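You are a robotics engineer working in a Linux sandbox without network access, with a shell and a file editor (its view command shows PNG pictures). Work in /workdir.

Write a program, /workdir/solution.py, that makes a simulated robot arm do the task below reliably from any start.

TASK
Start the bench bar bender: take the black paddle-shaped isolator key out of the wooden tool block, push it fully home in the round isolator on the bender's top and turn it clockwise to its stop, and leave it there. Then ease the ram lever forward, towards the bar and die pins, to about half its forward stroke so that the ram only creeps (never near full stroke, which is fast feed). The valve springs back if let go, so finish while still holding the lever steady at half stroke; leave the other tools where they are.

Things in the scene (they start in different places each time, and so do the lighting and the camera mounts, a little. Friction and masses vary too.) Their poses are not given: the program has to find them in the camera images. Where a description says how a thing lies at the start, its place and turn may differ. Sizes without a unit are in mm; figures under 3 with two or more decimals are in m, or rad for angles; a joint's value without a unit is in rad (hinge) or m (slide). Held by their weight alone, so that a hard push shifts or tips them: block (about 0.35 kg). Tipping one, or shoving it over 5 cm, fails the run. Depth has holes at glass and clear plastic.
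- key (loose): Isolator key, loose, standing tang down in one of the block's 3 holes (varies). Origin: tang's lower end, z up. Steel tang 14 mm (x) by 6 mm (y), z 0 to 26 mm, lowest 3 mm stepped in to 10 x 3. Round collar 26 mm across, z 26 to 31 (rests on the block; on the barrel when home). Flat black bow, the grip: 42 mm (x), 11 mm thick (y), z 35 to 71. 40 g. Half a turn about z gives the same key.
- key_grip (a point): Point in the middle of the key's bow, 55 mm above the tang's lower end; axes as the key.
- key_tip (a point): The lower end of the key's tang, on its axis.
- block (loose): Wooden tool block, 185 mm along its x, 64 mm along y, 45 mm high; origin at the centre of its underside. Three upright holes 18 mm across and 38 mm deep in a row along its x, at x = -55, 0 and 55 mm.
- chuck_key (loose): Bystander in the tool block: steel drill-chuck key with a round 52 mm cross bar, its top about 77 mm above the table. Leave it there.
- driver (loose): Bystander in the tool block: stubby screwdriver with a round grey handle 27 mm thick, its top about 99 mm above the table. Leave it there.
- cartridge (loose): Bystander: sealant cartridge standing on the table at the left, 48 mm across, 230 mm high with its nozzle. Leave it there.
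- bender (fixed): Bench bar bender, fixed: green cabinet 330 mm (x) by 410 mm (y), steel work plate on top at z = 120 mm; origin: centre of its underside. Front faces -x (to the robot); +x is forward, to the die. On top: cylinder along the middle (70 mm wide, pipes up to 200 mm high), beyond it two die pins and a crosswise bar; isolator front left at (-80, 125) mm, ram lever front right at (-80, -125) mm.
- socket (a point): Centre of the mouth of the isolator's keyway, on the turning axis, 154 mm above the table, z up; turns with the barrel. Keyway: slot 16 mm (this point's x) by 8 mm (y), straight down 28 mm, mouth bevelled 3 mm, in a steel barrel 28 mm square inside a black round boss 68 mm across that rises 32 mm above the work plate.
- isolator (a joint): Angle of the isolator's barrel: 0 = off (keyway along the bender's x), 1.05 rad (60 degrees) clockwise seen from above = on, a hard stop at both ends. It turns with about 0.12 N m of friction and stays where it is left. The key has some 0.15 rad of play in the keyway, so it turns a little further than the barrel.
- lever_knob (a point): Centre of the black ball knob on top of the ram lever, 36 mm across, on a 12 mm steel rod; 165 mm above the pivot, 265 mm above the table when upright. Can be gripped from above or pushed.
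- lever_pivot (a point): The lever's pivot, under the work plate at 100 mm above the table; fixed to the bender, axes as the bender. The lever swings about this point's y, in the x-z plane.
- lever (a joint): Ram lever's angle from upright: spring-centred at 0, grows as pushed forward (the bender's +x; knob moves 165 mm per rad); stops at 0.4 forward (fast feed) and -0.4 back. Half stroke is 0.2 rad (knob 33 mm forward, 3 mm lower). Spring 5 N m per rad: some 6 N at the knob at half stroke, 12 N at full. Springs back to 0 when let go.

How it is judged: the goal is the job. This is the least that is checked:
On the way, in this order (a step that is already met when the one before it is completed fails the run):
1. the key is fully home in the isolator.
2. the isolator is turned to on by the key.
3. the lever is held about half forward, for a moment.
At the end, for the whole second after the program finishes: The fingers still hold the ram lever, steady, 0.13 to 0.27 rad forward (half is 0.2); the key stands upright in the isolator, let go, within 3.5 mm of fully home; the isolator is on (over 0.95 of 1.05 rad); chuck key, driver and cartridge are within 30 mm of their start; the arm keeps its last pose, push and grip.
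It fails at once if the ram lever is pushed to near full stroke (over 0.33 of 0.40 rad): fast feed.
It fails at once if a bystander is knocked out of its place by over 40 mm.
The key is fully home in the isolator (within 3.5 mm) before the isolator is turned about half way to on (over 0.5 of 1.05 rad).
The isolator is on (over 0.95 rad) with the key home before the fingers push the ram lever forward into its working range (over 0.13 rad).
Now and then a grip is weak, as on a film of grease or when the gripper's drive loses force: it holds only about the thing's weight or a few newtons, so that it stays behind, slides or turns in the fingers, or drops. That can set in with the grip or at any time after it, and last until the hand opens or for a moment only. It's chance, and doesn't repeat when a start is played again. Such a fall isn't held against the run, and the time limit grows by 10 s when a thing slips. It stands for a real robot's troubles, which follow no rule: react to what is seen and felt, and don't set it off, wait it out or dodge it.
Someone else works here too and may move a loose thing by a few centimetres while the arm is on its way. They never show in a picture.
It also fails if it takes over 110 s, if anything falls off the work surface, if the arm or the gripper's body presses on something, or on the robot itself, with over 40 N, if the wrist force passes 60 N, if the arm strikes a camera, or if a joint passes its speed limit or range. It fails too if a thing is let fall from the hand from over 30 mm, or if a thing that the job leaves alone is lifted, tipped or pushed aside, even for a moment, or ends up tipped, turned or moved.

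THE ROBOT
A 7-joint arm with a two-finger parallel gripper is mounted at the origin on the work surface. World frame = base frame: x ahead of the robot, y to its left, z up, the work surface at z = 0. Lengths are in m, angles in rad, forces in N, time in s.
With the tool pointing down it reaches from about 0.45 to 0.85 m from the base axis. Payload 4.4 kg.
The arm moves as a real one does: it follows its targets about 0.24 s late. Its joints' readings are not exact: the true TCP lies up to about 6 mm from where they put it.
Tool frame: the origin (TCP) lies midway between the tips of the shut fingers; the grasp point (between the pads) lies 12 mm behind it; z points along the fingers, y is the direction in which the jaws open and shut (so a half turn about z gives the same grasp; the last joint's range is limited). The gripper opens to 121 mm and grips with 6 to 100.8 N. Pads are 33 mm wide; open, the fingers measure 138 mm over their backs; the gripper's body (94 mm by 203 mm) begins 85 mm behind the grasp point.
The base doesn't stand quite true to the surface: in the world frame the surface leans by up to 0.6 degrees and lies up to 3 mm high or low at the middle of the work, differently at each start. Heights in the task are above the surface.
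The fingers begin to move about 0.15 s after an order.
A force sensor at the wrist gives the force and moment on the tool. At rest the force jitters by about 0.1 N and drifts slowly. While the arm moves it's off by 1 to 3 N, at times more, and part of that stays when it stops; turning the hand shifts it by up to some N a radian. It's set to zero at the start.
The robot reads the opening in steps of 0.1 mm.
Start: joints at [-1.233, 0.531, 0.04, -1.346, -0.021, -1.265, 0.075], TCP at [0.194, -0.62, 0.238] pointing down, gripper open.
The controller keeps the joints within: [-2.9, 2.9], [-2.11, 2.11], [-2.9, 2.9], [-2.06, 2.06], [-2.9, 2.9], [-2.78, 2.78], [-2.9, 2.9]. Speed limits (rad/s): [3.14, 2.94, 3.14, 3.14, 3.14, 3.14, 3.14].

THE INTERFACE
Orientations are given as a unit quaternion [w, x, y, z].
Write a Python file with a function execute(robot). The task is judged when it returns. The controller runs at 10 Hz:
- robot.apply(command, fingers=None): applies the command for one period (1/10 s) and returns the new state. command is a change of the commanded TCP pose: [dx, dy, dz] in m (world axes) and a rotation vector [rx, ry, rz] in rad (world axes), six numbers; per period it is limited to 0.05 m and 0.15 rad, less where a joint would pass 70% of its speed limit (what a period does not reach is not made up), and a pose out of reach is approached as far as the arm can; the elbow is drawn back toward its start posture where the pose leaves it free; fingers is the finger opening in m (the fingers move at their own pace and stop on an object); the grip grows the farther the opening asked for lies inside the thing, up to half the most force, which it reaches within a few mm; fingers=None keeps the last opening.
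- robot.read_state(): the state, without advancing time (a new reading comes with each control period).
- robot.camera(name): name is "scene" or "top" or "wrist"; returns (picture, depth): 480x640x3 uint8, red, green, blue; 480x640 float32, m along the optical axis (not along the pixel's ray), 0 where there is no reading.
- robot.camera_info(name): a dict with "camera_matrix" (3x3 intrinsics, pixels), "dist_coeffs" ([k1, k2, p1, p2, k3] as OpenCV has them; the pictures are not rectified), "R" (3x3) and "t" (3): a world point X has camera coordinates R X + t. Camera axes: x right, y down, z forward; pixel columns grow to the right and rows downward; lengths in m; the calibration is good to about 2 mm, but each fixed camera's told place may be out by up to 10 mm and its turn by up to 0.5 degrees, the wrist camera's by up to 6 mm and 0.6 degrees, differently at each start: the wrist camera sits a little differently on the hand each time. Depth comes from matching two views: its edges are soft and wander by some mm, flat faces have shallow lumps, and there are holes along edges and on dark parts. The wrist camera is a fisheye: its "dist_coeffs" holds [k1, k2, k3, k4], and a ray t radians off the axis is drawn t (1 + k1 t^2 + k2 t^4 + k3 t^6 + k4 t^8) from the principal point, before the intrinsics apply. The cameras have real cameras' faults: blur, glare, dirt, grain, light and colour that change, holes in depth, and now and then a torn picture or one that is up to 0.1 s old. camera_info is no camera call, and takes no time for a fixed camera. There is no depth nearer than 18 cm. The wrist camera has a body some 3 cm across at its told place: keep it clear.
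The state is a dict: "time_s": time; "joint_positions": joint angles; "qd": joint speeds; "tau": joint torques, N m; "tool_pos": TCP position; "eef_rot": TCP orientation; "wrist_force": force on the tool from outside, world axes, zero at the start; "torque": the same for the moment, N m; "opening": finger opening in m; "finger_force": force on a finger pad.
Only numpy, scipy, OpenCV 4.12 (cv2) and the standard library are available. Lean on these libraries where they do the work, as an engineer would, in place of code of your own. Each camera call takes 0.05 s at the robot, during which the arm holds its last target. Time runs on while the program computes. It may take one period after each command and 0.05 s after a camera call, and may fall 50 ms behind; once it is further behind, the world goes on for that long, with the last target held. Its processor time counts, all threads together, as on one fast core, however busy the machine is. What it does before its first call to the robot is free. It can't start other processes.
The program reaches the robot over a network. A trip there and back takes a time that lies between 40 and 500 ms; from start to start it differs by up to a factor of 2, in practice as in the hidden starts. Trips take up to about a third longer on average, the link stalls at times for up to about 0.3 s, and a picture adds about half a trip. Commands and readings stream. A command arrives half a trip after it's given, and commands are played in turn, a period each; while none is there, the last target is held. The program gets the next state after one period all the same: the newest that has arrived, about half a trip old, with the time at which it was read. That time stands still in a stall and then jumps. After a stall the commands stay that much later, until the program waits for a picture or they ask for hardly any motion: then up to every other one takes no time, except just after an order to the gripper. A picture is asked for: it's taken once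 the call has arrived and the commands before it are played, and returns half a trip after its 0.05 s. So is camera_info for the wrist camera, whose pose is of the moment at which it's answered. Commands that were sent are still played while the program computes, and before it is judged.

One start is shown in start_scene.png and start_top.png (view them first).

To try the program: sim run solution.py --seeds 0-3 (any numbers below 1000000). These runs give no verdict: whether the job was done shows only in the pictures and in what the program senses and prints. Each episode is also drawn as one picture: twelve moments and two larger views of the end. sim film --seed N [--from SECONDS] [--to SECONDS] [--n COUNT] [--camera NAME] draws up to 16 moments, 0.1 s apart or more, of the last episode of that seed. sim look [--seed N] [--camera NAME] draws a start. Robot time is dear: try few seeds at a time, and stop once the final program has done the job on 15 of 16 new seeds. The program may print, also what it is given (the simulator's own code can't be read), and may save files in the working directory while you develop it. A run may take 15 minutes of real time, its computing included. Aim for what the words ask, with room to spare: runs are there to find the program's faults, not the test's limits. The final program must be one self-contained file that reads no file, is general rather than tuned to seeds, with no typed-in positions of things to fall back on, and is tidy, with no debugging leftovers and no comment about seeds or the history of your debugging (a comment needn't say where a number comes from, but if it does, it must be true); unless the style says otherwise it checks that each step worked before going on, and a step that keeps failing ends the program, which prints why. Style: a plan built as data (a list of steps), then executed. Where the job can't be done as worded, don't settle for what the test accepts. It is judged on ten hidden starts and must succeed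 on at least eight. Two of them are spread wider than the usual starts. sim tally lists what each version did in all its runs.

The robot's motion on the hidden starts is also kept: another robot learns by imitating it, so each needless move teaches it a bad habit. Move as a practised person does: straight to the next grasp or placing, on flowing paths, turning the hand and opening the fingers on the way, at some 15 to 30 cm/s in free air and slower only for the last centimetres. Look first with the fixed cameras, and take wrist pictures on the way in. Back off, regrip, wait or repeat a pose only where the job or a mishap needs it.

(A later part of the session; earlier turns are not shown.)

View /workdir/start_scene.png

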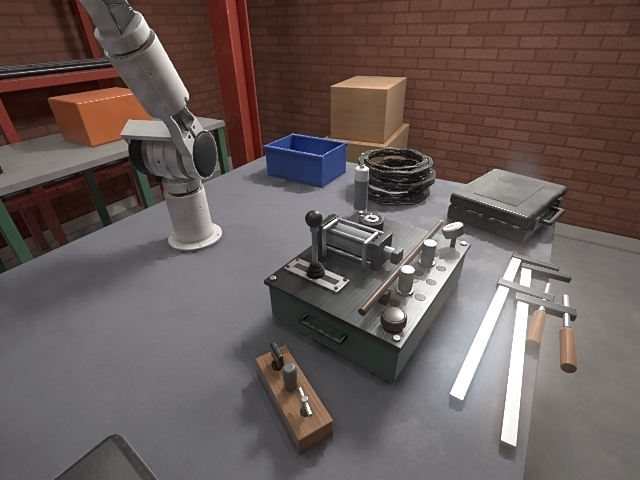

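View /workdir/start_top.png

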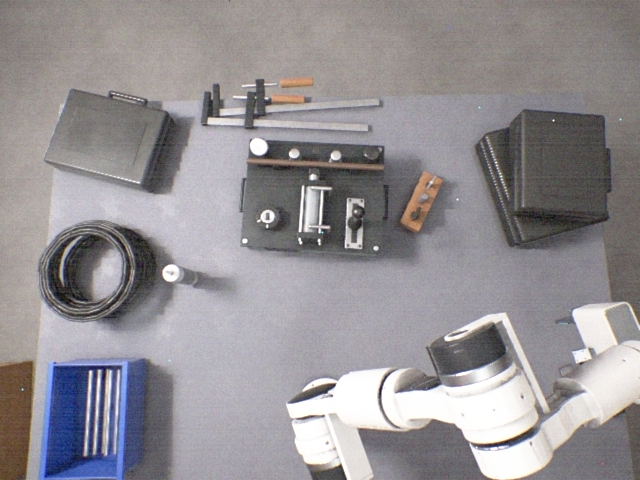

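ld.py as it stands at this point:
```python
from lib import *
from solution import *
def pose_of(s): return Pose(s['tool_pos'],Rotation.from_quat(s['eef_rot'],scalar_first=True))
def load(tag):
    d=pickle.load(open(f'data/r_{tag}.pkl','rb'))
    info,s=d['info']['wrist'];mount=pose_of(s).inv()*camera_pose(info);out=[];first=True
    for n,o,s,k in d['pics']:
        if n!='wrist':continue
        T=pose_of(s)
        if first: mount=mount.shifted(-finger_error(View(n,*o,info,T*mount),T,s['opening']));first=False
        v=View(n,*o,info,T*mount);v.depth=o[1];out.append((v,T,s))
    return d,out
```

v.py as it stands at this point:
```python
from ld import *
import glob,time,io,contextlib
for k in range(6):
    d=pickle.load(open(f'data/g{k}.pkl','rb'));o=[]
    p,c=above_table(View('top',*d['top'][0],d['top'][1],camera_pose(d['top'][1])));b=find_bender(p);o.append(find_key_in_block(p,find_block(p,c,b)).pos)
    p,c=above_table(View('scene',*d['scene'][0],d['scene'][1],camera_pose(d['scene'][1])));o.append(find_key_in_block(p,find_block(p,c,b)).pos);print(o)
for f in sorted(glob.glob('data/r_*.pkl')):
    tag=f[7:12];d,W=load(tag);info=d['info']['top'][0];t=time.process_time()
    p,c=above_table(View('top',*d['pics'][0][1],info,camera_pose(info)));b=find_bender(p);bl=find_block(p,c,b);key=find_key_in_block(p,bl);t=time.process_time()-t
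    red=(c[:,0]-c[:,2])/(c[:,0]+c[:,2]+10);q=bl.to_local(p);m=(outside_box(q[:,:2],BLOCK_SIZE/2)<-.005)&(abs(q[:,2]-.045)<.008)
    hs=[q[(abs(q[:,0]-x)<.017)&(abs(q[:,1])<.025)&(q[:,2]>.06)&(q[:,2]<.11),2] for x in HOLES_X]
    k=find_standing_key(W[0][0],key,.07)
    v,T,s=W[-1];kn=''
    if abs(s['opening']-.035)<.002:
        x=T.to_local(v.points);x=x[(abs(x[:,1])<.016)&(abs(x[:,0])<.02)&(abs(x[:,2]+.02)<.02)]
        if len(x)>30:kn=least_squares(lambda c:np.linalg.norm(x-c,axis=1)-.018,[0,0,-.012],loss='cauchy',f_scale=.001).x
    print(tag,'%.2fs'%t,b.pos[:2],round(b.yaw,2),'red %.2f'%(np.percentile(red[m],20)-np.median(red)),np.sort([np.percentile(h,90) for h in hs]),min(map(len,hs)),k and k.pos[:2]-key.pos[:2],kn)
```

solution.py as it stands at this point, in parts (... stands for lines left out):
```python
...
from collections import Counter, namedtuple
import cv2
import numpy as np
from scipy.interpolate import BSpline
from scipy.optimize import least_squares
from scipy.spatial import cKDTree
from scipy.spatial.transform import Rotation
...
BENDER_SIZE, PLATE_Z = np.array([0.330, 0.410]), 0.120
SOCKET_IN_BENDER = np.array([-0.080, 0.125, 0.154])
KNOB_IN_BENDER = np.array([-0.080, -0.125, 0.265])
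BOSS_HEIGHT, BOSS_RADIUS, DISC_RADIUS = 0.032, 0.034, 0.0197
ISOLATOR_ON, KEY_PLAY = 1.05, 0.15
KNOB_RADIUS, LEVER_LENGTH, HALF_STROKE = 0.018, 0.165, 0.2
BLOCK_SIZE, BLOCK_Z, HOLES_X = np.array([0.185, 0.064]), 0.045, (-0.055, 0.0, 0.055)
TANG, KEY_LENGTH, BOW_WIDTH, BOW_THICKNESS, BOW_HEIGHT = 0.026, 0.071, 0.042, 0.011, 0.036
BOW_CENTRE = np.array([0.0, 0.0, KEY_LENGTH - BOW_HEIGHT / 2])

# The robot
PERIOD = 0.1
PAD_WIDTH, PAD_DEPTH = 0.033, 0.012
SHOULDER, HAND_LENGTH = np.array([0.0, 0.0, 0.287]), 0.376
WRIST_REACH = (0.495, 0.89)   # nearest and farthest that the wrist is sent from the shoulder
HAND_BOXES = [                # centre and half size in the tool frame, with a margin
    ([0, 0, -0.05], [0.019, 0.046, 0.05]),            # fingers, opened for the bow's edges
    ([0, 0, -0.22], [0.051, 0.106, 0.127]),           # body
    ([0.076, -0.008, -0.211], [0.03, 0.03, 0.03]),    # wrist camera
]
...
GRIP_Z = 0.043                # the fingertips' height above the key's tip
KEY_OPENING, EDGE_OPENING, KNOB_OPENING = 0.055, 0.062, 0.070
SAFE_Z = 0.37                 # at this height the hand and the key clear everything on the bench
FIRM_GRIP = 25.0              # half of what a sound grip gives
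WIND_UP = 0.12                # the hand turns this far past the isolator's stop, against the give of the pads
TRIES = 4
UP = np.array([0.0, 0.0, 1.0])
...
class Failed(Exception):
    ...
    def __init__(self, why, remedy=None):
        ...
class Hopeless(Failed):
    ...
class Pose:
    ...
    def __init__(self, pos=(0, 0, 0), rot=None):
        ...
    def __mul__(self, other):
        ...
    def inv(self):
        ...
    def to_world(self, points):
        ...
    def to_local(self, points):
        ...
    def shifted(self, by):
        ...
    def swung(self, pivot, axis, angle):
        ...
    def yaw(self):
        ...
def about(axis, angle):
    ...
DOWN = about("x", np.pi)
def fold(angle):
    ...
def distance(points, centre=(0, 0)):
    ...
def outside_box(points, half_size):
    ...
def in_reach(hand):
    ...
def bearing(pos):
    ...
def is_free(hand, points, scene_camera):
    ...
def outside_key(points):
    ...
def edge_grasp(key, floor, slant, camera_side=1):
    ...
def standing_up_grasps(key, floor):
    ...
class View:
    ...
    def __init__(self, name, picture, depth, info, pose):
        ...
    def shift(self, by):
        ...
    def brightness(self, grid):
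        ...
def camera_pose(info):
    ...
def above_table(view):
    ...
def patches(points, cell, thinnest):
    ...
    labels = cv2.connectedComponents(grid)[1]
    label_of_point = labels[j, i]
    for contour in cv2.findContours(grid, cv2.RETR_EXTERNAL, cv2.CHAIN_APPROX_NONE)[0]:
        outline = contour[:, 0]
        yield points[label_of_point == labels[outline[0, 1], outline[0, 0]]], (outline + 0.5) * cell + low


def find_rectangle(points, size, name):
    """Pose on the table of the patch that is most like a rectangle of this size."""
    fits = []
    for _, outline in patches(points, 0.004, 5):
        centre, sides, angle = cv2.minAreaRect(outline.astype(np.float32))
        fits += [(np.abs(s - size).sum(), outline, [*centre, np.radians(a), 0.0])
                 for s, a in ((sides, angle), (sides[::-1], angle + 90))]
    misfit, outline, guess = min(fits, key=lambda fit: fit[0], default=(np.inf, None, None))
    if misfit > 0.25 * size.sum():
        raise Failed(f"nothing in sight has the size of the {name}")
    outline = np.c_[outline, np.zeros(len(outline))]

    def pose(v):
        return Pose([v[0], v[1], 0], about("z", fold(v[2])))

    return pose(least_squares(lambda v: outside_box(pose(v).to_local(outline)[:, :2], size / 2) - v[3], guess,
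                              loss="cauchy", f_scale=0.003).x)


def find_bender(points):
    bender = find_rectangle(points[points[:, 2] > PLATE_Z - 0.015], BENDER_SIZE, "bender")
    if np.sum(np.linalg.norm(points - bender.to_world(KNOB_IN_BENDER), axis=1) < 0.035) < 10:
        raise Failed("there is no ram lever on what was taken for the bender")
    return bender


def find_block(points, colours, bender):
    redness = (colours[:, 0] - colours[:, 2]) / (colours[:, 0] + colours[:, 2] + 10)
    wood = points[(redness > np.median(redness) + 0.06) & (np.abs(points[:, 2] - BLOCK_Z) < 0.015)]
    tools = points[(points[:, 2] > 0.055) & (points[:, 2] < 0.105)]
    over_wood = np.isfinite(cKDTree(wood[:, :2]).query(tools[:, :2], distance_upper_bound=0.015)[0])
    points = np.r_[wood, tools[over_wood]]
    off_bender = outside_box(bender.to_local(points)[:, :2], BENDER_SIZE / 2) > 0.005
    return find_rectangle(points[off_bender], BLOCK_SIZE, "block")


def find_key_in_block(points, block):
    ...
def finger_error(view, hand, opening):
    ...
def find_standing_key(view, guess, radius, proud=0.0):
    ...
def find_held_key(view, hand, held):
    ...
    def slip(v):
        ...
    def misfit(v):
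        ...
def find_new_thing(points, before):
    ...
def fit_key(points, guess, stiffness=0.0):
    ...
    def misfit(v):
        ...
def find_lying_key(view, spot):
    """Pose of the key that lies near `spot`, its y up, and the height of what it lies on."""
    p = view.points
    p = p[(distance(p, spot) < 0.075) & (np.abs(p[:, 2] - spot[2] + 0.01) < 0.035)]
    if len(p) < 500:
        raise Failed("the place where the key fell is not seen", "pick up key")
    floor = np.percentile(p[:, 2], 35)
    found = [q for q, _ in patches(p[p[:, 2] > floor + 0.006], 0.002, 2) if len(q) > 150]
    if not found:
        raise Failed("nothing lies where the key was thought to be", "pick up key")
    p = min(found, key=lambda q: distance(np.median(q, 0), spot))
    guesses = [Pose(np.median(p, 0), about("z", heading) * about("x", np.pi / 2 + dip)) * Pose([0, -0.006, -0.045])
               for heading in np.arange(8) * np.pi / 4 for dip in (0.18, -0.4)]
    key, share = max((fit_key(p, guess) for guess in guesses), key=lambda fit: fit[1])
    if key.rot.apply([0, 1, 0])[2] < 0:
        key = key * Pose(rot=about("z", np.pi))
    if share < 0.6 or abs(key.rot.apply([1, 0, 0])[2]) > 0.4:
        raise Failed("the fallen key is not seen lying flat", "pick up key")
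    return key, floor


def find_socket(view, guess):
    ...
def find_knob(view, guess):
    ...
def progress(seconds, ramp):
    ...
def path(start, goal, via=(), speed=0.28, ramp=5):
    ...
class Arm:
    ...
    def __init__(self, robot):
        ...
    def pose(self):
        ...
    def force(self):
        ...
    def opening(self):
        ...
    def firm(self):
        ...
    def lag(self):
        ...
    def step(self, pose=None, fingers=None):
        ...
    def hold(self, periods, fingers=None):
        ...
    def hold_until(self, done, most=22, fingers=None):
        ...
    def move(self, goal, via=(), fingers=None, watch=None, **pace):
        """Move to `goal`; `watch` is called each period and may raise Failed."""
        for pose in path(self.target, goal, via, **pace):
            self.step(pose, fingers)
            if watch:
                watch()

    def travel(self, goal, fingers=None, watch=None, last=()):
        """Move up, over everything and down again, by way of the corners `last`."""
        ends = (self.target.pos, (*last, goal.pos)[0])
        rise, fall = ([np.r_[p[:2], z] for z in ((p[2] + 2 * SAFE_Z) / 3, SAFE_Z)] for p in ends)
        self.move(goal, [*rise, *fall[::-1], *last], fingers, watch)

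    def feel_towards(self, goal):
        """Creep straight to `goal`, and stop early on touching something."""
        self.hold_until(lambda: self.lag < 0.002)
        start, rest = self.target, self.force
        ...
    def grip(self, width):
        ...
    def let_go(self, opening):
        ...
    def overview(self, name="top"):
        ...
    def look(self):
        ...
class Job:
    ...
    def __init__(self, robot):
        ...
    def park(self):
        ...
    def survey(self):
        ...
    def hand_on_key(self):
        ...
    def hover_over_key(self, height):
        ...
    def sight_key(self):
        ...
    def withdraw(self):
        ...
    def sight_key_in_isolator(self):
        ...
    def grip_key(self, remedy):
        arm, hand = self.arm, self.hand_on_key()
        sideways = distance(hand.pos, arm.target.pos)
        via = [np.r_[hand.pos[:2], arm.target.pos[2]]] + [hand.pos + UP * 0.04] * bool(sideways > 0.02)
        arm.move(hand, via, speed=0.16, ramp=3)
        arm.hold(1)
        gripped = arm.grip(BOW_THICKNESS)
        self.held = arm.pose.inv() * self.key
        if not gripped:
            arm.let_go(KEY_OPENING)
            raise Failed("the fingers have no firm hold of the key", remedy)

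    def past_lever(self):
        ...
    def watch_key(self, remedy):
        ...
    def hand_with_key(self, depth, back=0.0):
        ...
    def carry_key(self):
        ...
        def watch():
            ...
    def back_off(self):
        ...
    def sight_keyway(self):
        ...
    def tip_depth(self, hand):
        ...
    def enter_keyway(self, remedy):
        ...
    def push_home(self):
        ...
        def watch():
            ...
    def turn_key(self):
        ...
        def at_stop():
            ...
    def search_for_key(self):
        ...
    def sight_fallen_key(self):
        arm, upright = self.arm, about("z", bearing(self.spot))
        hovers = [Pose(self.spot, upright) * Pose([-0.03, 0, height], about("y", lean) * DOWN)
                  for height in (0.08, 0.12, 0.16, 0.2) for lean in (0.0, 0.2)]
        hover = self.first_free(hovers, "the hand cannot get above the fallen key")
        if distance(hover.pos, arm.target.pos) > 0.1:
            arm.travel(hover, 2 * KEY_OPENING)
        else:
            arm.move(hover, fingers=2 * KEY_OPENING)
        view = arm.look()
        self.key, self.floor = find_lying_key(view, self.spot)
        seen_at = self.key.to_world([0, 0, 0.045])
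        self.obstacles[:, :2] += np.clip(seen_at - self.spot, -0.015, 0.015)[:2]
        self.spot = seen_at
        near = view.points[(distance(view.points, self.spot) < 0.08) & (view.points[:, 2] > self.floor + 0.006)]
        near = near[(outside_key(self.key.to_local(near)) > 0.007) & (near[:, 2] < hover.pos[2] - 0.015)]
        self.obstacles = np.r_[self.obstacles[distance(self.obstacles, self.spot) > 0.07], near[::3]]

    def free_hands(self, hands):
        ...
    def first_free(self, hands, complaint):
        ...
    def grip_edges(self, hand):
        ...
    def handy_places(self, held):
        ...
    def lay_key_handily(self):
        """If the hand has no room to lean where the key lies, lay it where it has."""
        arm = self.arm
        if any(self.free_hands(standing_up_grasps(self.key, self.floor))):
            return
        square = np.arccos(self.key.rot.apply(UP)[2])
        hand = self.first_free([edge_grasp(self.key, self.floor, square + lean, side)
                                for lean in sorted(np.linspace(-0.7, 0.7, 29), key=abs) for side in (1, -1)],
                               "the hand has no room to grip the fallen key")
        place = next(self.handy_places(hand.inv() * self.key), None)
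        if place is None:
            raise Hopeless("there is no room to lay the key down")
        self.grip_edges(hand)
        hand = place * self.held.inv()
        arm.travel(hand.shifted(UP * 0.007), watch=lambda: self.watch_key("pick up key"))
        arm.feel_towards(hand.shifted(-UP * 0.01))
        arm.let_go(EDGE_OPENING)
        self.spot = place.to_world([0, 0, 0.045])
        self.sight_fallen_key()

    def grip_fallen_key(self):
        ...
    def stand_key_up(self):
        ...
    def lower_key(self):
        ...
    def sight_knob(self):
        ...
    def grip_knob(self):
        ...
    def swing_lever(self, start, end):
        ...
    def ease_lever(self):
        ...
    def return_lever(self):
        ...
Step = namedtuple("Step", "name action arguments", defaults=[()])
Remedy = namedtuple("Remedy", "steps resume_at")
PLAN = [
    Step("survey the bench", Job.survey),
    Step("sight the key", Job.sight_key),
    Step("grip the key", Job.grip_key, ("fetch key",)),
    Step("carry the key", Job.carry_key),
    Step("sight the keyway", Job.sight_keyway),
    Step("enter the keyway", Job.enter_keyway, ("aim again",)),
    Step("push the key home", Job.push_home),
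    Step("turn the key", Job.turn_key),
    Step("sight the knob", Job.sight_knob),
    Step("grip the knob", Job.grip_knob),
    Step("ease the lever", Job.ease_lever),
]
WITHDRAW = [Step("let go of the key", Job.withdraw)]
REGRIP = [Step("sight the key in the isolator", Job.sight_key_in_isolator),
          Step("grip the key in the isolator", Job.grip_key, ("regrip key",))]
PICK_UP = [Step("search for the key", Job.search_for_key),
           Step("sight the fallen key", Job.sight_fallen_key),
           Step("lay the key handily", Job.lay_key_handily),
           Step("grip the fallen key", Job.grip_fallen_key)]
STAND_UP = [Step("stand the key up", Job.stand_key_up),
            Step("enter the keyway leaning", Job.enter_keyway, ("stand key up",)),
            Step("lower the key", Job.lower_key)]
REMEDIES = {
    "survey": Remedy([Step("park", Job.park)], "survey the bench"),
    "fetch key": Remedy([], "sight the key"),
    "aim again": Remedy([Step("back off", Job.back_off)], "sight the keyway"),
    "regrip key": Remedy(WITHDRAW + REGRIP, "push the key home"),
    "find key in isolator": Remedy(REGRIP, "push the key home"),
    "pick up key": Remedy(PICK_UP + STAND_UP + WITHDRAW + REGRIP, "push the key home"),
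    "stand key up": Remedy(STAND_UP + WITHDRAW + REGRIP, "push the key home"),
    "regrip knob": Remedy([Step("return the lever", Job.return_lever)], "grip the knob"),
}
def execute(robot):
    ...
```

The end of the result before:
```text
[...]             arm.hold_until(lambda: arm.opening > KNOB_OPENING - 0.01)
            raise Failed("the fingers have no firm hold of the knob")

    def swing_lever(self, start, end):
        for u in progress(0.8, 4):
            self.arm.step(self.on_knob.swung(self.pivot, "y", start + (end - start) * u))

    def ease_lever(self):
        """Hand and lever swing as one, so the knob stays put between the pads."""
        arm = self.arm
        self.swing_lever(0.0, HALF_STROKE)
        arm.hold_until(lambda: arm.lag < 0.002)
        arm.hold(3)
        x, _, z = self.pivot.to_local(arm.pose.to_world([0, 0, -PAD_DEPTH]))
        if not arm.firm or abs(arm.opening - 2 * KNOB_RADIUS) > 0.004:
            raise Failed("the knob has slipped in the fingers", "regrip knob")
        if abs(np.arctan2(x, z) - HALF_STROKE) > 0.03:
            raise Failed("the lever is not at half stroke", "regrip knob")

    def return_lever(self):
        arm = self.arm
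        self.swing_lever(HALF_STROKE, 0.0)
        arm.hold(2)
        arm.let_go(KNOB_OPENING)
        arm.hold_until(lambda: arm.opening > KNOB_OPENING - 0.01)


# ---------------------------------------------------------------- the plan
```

```bash
cd /workdir; cat > v2.py.tmp <<'E'
E
rm v2.py.tmp; cat > w.py <<'E'
from ld import *
import glob
for f in sorted(glob.glob('data/r_*.pkl')):
    d=pickle.load(open(f,'rb'));info=d['info']['top'][0]
    points,colours=above_table(View('top',*d['pics'][0][1],info,camera_pose(info)));b=find_bender(points)
    redness=(colours[:,0]-colours[:,2])/(colours[:,0]+colours[:,2]+10)
    wood = points[(redness > np.median(redness) + 0.06) & (np.abs(points[:, 2] - BLOCK_Z) < 0.015)]
    tools = points[(points[:, 2] > 0.055) & (points[:, 2] < 0.105)]
    ow = np.isfinite(cKDTree(wood[:, :2]).query(tools[:, :2], distance_upper_bound=0.015)[0])
    p=np.r_[wood,tools[ow]];p=p[outside_box(b.to_local(p)[:,:2],BENDER_SIZE/2)>.005]
    o=[]
    for q,out in patches(p,.004,5):
        s=np.sort(cv2.minAreaRect(out.astype(np.float32))[1])[::-1]
        if abs(s-BLOCK_SIZE).sum()<.09:o.append((q.mean(0)[:2].round(2).tolist(),s.round(3).tolist(),int((abs(q[:,2]-.045)<.008).sum())))
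    print(f[7:12],o)
E
OMP_NUM_THREADS=1 python3 w.py
```

```text
025fc [([0.43, 0.81], [0.153, 0.043], 37), ([0.6, -0.3], [0.192, 0.07], 807)]
03f65 [([0.42, -0.42], [0.187, 0.075], 814)]
0d69f [([0.47, -0.3], [0.192, 0.071], 830)]
110a5 [([0.42, -0.42], [0.187, 0.075], 814)]
161fc [([0.4, -0.38], [0.186, 0.073], 809)]
1ad26 [([0.5, -0.31], [0.187, 0.07], 773)]
1d124 [([0.47, -0.3], [0.192, 0.071], 830)]
2b614 [([0.51, -0.34], [0.184, 0.072], 783)]
2d6c0 [([0.44, -0.34], [0.188, 0.07], 791)]
3c8ec [([0.49, -0.34], [0.191, 0.071], 806)]
47567 [([0.44, 0.8], [0.14, 0.052], 32), ([0.58, -0.2], [0.188, 0.071], 823)]
4b591 [([0.42, 0.81], [0.16, 0.055], 24), ([0.4, -0.39], [0.182, 0.071], 823)]
4be28 [([0.47, -0.25], [0.186, 0.068], 810)]
66adc [([0.4, -0.27], [0.189, 0.071], 797)]
6cbef [([0.44, -0.34], [0.188, 0.07], 791)]
8afc0 [([0.5, -0.29], [0.19, 0.071], 787)]
94b18 [([0.43, 0.81], [0.153, 0.043], 37), ([0.6, -0.3], [0.192, 0.07], 807)]
9b3ef [([0.47, -0.27], [0.188, 0.071], 796)]
9d959 [([0.43, -0.33], [0.188, 0.069], 835)]
a0abf [([0.4, 0.81], [0.192, 0.062], 58), ([0.58, -0.28], [0.191, 0.071], 734)]
a5980 [([0.54, -0.29], [0.185, 0.07], 800)]
fa3df [([0.51, -0.27], [0.188, 0.068], 782)]
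ff617 [([0.37, -0.28], [0.189, 0.07], 788)]
```

```bash
cd /workdir; python3 - <<'E'
s=open('solution.py').read()
def rep(a,b):
    global s
    assert s.count(a)==1,(s.count(a),a)
    s=s.replace(a,b)
a=s.index("def find_rectangle");b=s.index("    outline = np.c_[outline")
s=s[:a]+'''def find_rectangle(points, size, height, name):
    """Pose on the table of the patch of about this size that has the most points at this height."""
    fits = []
    for patch, outline in patches(points, 0.004, 5):
        centre, sides, angle = cv2.minAreaRect(outline.astype(np.float32))
        if (sides[0] > sides[1]) != (size[0] > size[1]):
            sides, angle = sides[::-1], angle + 90
        if np.abs(sides - size).sum() < 0.25 * size.sum():
            fits.append((np.sum(np.abs(patch[:, 2] - height) < 0.008), outline, [*centre, np.radians(angle), 0.0]))
    flat, outline, guess = max(fits, key=lambda fit: fit[0], default=(0, None, None))
    if flat < 250:
        raise Failed(f"nothing in sight has the shape of the {name}")
'''+s[b:]
rep('BENDER_SIZE, "bender")','BENDER_SIZE, PLATE_Z, "bender")');rep('BLOCK_SIZE, "block")','BLOCK_SIZE, BLOCK_Z, "block")')
rep('''watch=None, last=()):
        """Move up, over everything and down again, by way of the corners `last`."""
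        ends = (self.target.pos, (*last, goal.pos)[0])
        rise, fall = ([np.r_[p[:2], z] for z in ((p[2] + 2 * SAFE_Z) / 3, SAFE_Z)] for p in ends)
        self.move(goal, [*rise, *fall[::-1], *last], fingers, watch)''','''watch=None):
        """Move up, over everything and down again."""
        rise, fall = ([np.r_[p[:2], z] for z in ((p[2] + 2 * SAFE_Z) / 3, SAFE_Z)] for p in (self.target.pos, goal.pos))
        self.move(goal, rise + fall[::-1], fingers, watch)''')
rep("BOW_CENTRE = np.array([0.0, 0.0, KEY_LENGTH - BOW_HEIGHT / 2])","BOW_CENTRE = np.array([0.0, 0.0, KEY_LENGTH - BOW_HEIGHT / 2])\nKEY_MIDDLE = np.array([0.0, 0.0, 0.045])    # the middle of what a camera sees of a lying key")
s=s.replace("to_world([0, 0, 0.045])","to_world(KEY_MIDDLE)")
rep("Pose([0, -0.006, -0.045])","Pose(-KEY_MIDDLE - [0, 0.006, 0])")
rep('''    guesses = [Pose(np.median(p, 0), about("z", heading) * about("x", np.pi / 2 + dip)) * Pose(-KEY_MIDDLE - [0, 0.006, 0])
''','''    middle = np.median(p, 0) - UP * BOW_THICKNESS / 2
    guesses = [Pose(middle, about("z", heading) * about("x", np.pi / 2 + dip)) * Pose(-KEY_MIDDLE)
''')
rep('''        via = [np.r_[hand.pos[:2], arm.target.pos[2]]] + [hand.pos + UP * 0.04] * bool(sideways > 0.02)
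''','''        via = [np.r_[hand.pos[:2], arm.target.pos[2]]]
        if distance(hand.pos, arm.target.pos) > 0.02:
            via.append(hand.pos + UP * 0.04)
''')
rep("        sideways = distance(hand.pos, arm.target.pos)\n","")
open('solution.py','w').write(s)
E
OMP_NUM_THREADS=1 python3 v.py | cut -c1-100; awk 'length>120' solution.py; tail -62 solution.py
python3 - <<'E'
from ld import *
d,W=load('03f65')
for i,sp in((1,[0.398,-0.262,0.003]),(2,[0.59,-0.278,0.003])):
    k,f=find_lying_key(W[i][0],np.array(sp));print(k.pos,k.rot.apply(UP),f)
E
```

```text
[array([ 0.6157, -0.3322,  0.019 ]), array([ 0.6123, -0.3311,  0.019 ])]
[array([ 0.4987, -0.2922,  0.019 ]), array([ 0.4981, -0.2943,  0.019 ])]
[array([ 0.3738, -0.417 ,  0.019 ]), array([ 0.3698, -0.4072,  0.019 ])]
[array([ 0.4186, -0.3972,  0.019 ]), array([ 0.4291, -0.4132,  0.019 ])]
[array([ 0.432 , -0.2127,  0.019 ]), array([ 0.4179, -0.2077,  0.019 ])]
[array([ 0.4496, -0.4282,  0.019 ]), array([ 0.4515, -0.4297,  0.019 ])]
025fc 0.31s [0.6505 0.0305] -0.0 red 0.19 [0.0731 0.089  0.099 ] 31 [-0.007  -0.0004] 
03f65 1.11s [0.5656 0.0405] 0.04 red 0.23 [0.0766 0.0912 0.1019] 38 [0.0013 0.011 ] [-0.001   0.0003
0d69f 0.07s [0.6149 0.0955] -0.18 red 0.23 [0.0749 0.0895 0.0979] 30 None 
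110a5 0.07s [0.5656 0.0405] 0.04 red 0.23 [0.0766 0.0912 0.1019] 38 [0.0011 0.0106] 
161fc 0.08s [0.5827 0.0702] 0.01 red 0.23 [0.0735 0.0859 0.0985] 29 [0.0006 0.0134] [-0.0007  0.0003
1ad26 0.09s [0.5892 0.0418] 0.05 red 0.25 [0.0751 0.0885 0.1027] 36 [0.0096 0.0065] [-0.0015  0.0006
1d124 0.08s [0.6149 0.0955] -0.18 red 0.23 [0.0749 0.0895 0.0979] 30 None [-0.0011  0.0002 -0.0122]
2b614 0.08s [0.6295 0.053 ] -0.06 red 0.26 [0.0747 0.0898 0.0985] 37 [-0.0075  0.0081] [-0.0014  0.0
2d6c0 0.09s [0.5605 0.0818] -0.19 red 0.12 [0.0743 0.0892 0.1007] 28 [0.0118 0.0022] 
3c8ec 0.07s [0.5943 0.052 ] 0.08 red 0.24 [0.0763 0.0861 0.0977] 33 [0.0151 0.0017] [-0.0011  0.    
47567 0.08s [0.6244 0.0915] -0.16 red 0.18 [0.0751 0.0893 0.1   ] 39 [0.0001 0.0125] [-0.0008  0.   
4b591 0.07s [0.6438 0.0496] -0.14 red 0.26 [0.0765 0.0904 0.0993] 35 [ 0.0096 -0.0013] 
4be28 0.07s [0.5753 0.1055] -0.07 red 0.20 [0.0749 0.0889 0.1012] 25 [ 0.001  -0.0119] 
66adc 0.07s [0.6489 0.132 ] -0.1 red 0.18 [0.0738 0.0896 0.0988] 32 [-0.0062 -0.0055] 
6cbef 0.07s [0.5605 0.0818] -0.19 red 0.12 [0.0743 0.0892 0.1007] 28 [0.012 0.002] 
8afc0 0.32s [0.6425 0.0846] -0.16 red 0.23 [0.0783 0.087  0.0983] 29 [0.0077 0.0023] 
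94b18 0.09s [0.6505 0.0305] -0.0 red 0.19 [0.0731 0.089  0.099 ] 31 [-0.0073 -0.0003] 
9b3ef 0.08s [0.6381 0.1165] 0.13 red 0.19 [0.0736 0.0893 0.0982] 27 [ 0.0079 -0.0008] [-0.0005  0.00
9d959 0.08s [0.5722 0.0679] 0.04 red 0.27 [0.078  0.0855 0.0984] 33 [0.0045 0.0115] 
a0abf 0.14s [0.5833 0.0807] 0.0 red 0.27 [0.0781 0.0911 0.0969] 31 [ 0.0065 -0.006 ] [-0.0014  0.000
a5980 0.08s [0.5813 0.1428] -0.12 red 0.26 [0.078  0.0871 0.0984] 36 [ 0.002  -0.0043] 
fa3df 0.07s [0.6415 0.1024] -0.17 red 0.24 [0.0772 0.085  0.0975] 33 [-0.0094 -0.0055] [-0.0011  0.0
ff617 0.08s [0.567 0.02 ] -0.03 red 0.16 [0.0756 0.0895 0.0996] 33 [0.0076 0.0047] [-0.0009  0.0005 
        arm.hold_until(lambda: arm.opening > KNOB_OPENING - 0.01)


# ---------------------------------------------------------------- the plan

Step = namedtuple("Step", "name action arguments", defaults=[()])
Remedy = namedtuple("Remedy", "steps resume_at")

PLAN = [
    Step("survey the bench", Job.survey),
    Step("sight the key", Job.sight_key),
    Step("grip the key", Job.grip_key, ("fetch key",)),
    Step("carry the key", Job.carry_key),
    Step("sight the keyway", Job.sight_keyway),
    Step("enter the keyway", Job.enter_keyway, ("aim again",)),
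    Step("push the key home", Job.push_home),
    Step("turn the key", Job.turn_key),
    Step("sight the knob", Job.sight_knob),
    Step("grip the knob", Job.grip_knob),
    Step("ease the lever", Job.ease_lever),
]

WITHDRAW = [Step("let go of the key", Job.withdraw)]
REGRIP = [Step("sight the key in the isolator", Job.sight_key_in_isolator),
          Step("grip the key in the isolator", Job.grip_key, ("regrip key",))]
PICK_UP = [Step("search for the key", Job.search_for_key),
           Step("sight the fallen key", Job.sight_fallen_key),
           Step("lay the key handily", Job.lay_key_handily),
           Step("grip the fallen key", Job.grip_fallen_key)]
STAND_UP = [Step("stand the key up", Job.stand_key_up),
            Step("enter the keyway leaning", Job.enter_keyway, ("stand key up",)),
            Step("lower the key", Job.lower_key)]

REMEDIES = {
    "survey": Remedy([Step("park", Job.park)], "survey the bench"),
    "fetch key": Remedy([], "sight the key"),
    "aim again": Remedy([Step("back off", Job.back_off)], "sight the keyway"),
    "regrip key": Remedy(WITHDRAW + REGRIP, "push the key home"),
    "find key in isolator": Remedy(REGRIP, "push the key home"),
    "pick up key": Remedy(PICK_UP + STAND_UP + WITHDRAW + REGRIP, "push the key home"),
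    "stand key up": Remedy(STAND_UP + WITHDRAW + REGRIP, "push the key home"),
    "regrip knob": Remedy([Step("return the lever", Job.return_lever)], "grip the knob"),
}


def execute(robot):
    job, steps, failures = Job(robot), list(PLAN), Counter()
    while steps:
        step = steps[0]
        try:
            step.action(job, *step.arguments)
            steps.pop(0)
        except Failed as failure:
            failures[step.name] += 1
            print(f"{job.arm.state['time_s']:.1f} s, {step.name}: {failure}")
            if failures[step.name] >= TRIES or isinstance(failure, Hopeless):
                print(f"Giving up at '{step.name}': the job is not done.")
                return
            if failure.remedy:
                remedy = REMEDIES[failure.remedy]
                steps = remedy.steps + PLAN[[s.name for s in PLAN].index(remedy.resume_at):]
    print("Done: the key is home and turned on, and the lever is held at half stroke.")
[ 0.3896 -0.2947  0.0064] [ 0.2491  0.9541 -0.1664] -0.011316181029352923
[ 0.5758 -0.2375  0.0086] [ 0.3239 -0.9273 -0.1875] -0.009888201808341202
```

```bash
cd /workdir; sim run solution.py --seeds 1000-1007 | grep -v "printed"
```

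```text
seed 1000: ran (25.09 s, 2.0 s of it while the program computed)
  peaks (forces smoothed over 0.04 s; joint_speed as a share of its limit): {'wrist_N': 15.4, 'joint_speed': 0.31}
    Done: the key is home and turned on, and the lever is held at half stroke.
seed 1001: ran (25.25 s, 1.58 s of it while the program computed)
  peaks (forces smoothed over 0.04 s; joint_speed as a share of its limit): {'wrist_N': 19.0, 'joint_speed': 0.32}
    Done: the key is home and turned on, and the lever is held at half stroke.
seed 1002: ran (25.39 s, 2.15 s of it while the program computed)
  peaks (forces smoothed over 0.04 s; joint_speed as a share of its limit): {'wrist_N': 20.58, 'joint_speed': 0.32}
    Done: the key is home and turned on, and the lever is held at half stroke.
seed 1003: ran (24.29 s, 2.1 s of it while the program computed)
  peaks (forces smoothed over 0.04 s; joint_speed as a share of its limit): {'wrist_N': 20.45, 'joint_speed': 0.32}
    Done: the key is home and turned on, and the lever is held at half stroke.
seed 1004: ran (23.11 s, 0.29 s of it while the program computed)
  peaks (forces smoothed over 0.04 s; joint_speed as a share of its limit): {'wrist_N': 20.95, 'joint_speed': 0.31}
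    Done: the key is home and turned on, and the lever is held at half stroke.
seed 1005: ran (25.07 s, 1.93 s of it while the program computed)
  peaks (forces smoothed over 0.04 s; joint_speed as a share of its limit): {'wrist_N': 20.25, 'joint_speed': 0.31}
    Done: the key is home and turned on, and the lever is held at half stroke.
seed 1006: ran (22.82 s, 0.47 s of it while the program computed)
  peaks (forces smoothed over 0.04 s; joint_speed as a share of its limit): {'wrist_N': 17.46, 'joint_speed': 0.31}
    Done: the key is home and turned on, and the lever is held at half stroke.
seed 1007: ran (26.31 s, 0.09 s of it while the program computed)
  peaks (forces smoothed over 0.04 s; joint_speed as a share of its limit): {'wrist_N': 19.04, 'joint_speed': 0.31}
    6.0 s, carry the key: the key has slipped out of the fingers
    Done: the key is home and turned on, and the lever is held at half stroke.
seed 1000 drawn, picture: /workdir/pics/film_40_1000.png
seed 1001 drawn, picture: /workdir/pics/film_40_1001.png
seed 1002 drawn, picture: /workdir/pics/film_40_1002.png
seed 1003 drawn, picture: /workdir/pics/film_40_1003.png
seed 1004 drawn, picture: /workdir/pics/film_40_1004.png
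seed 1005 drawn, picture: /workdir/pics/film_40_1005.png
seed 1006 drawn, picture: /workdir/pics/film_40_1006.png
seed 1007 drawn, picture: /workdir/pics/film_40_1007.png
8 run
```

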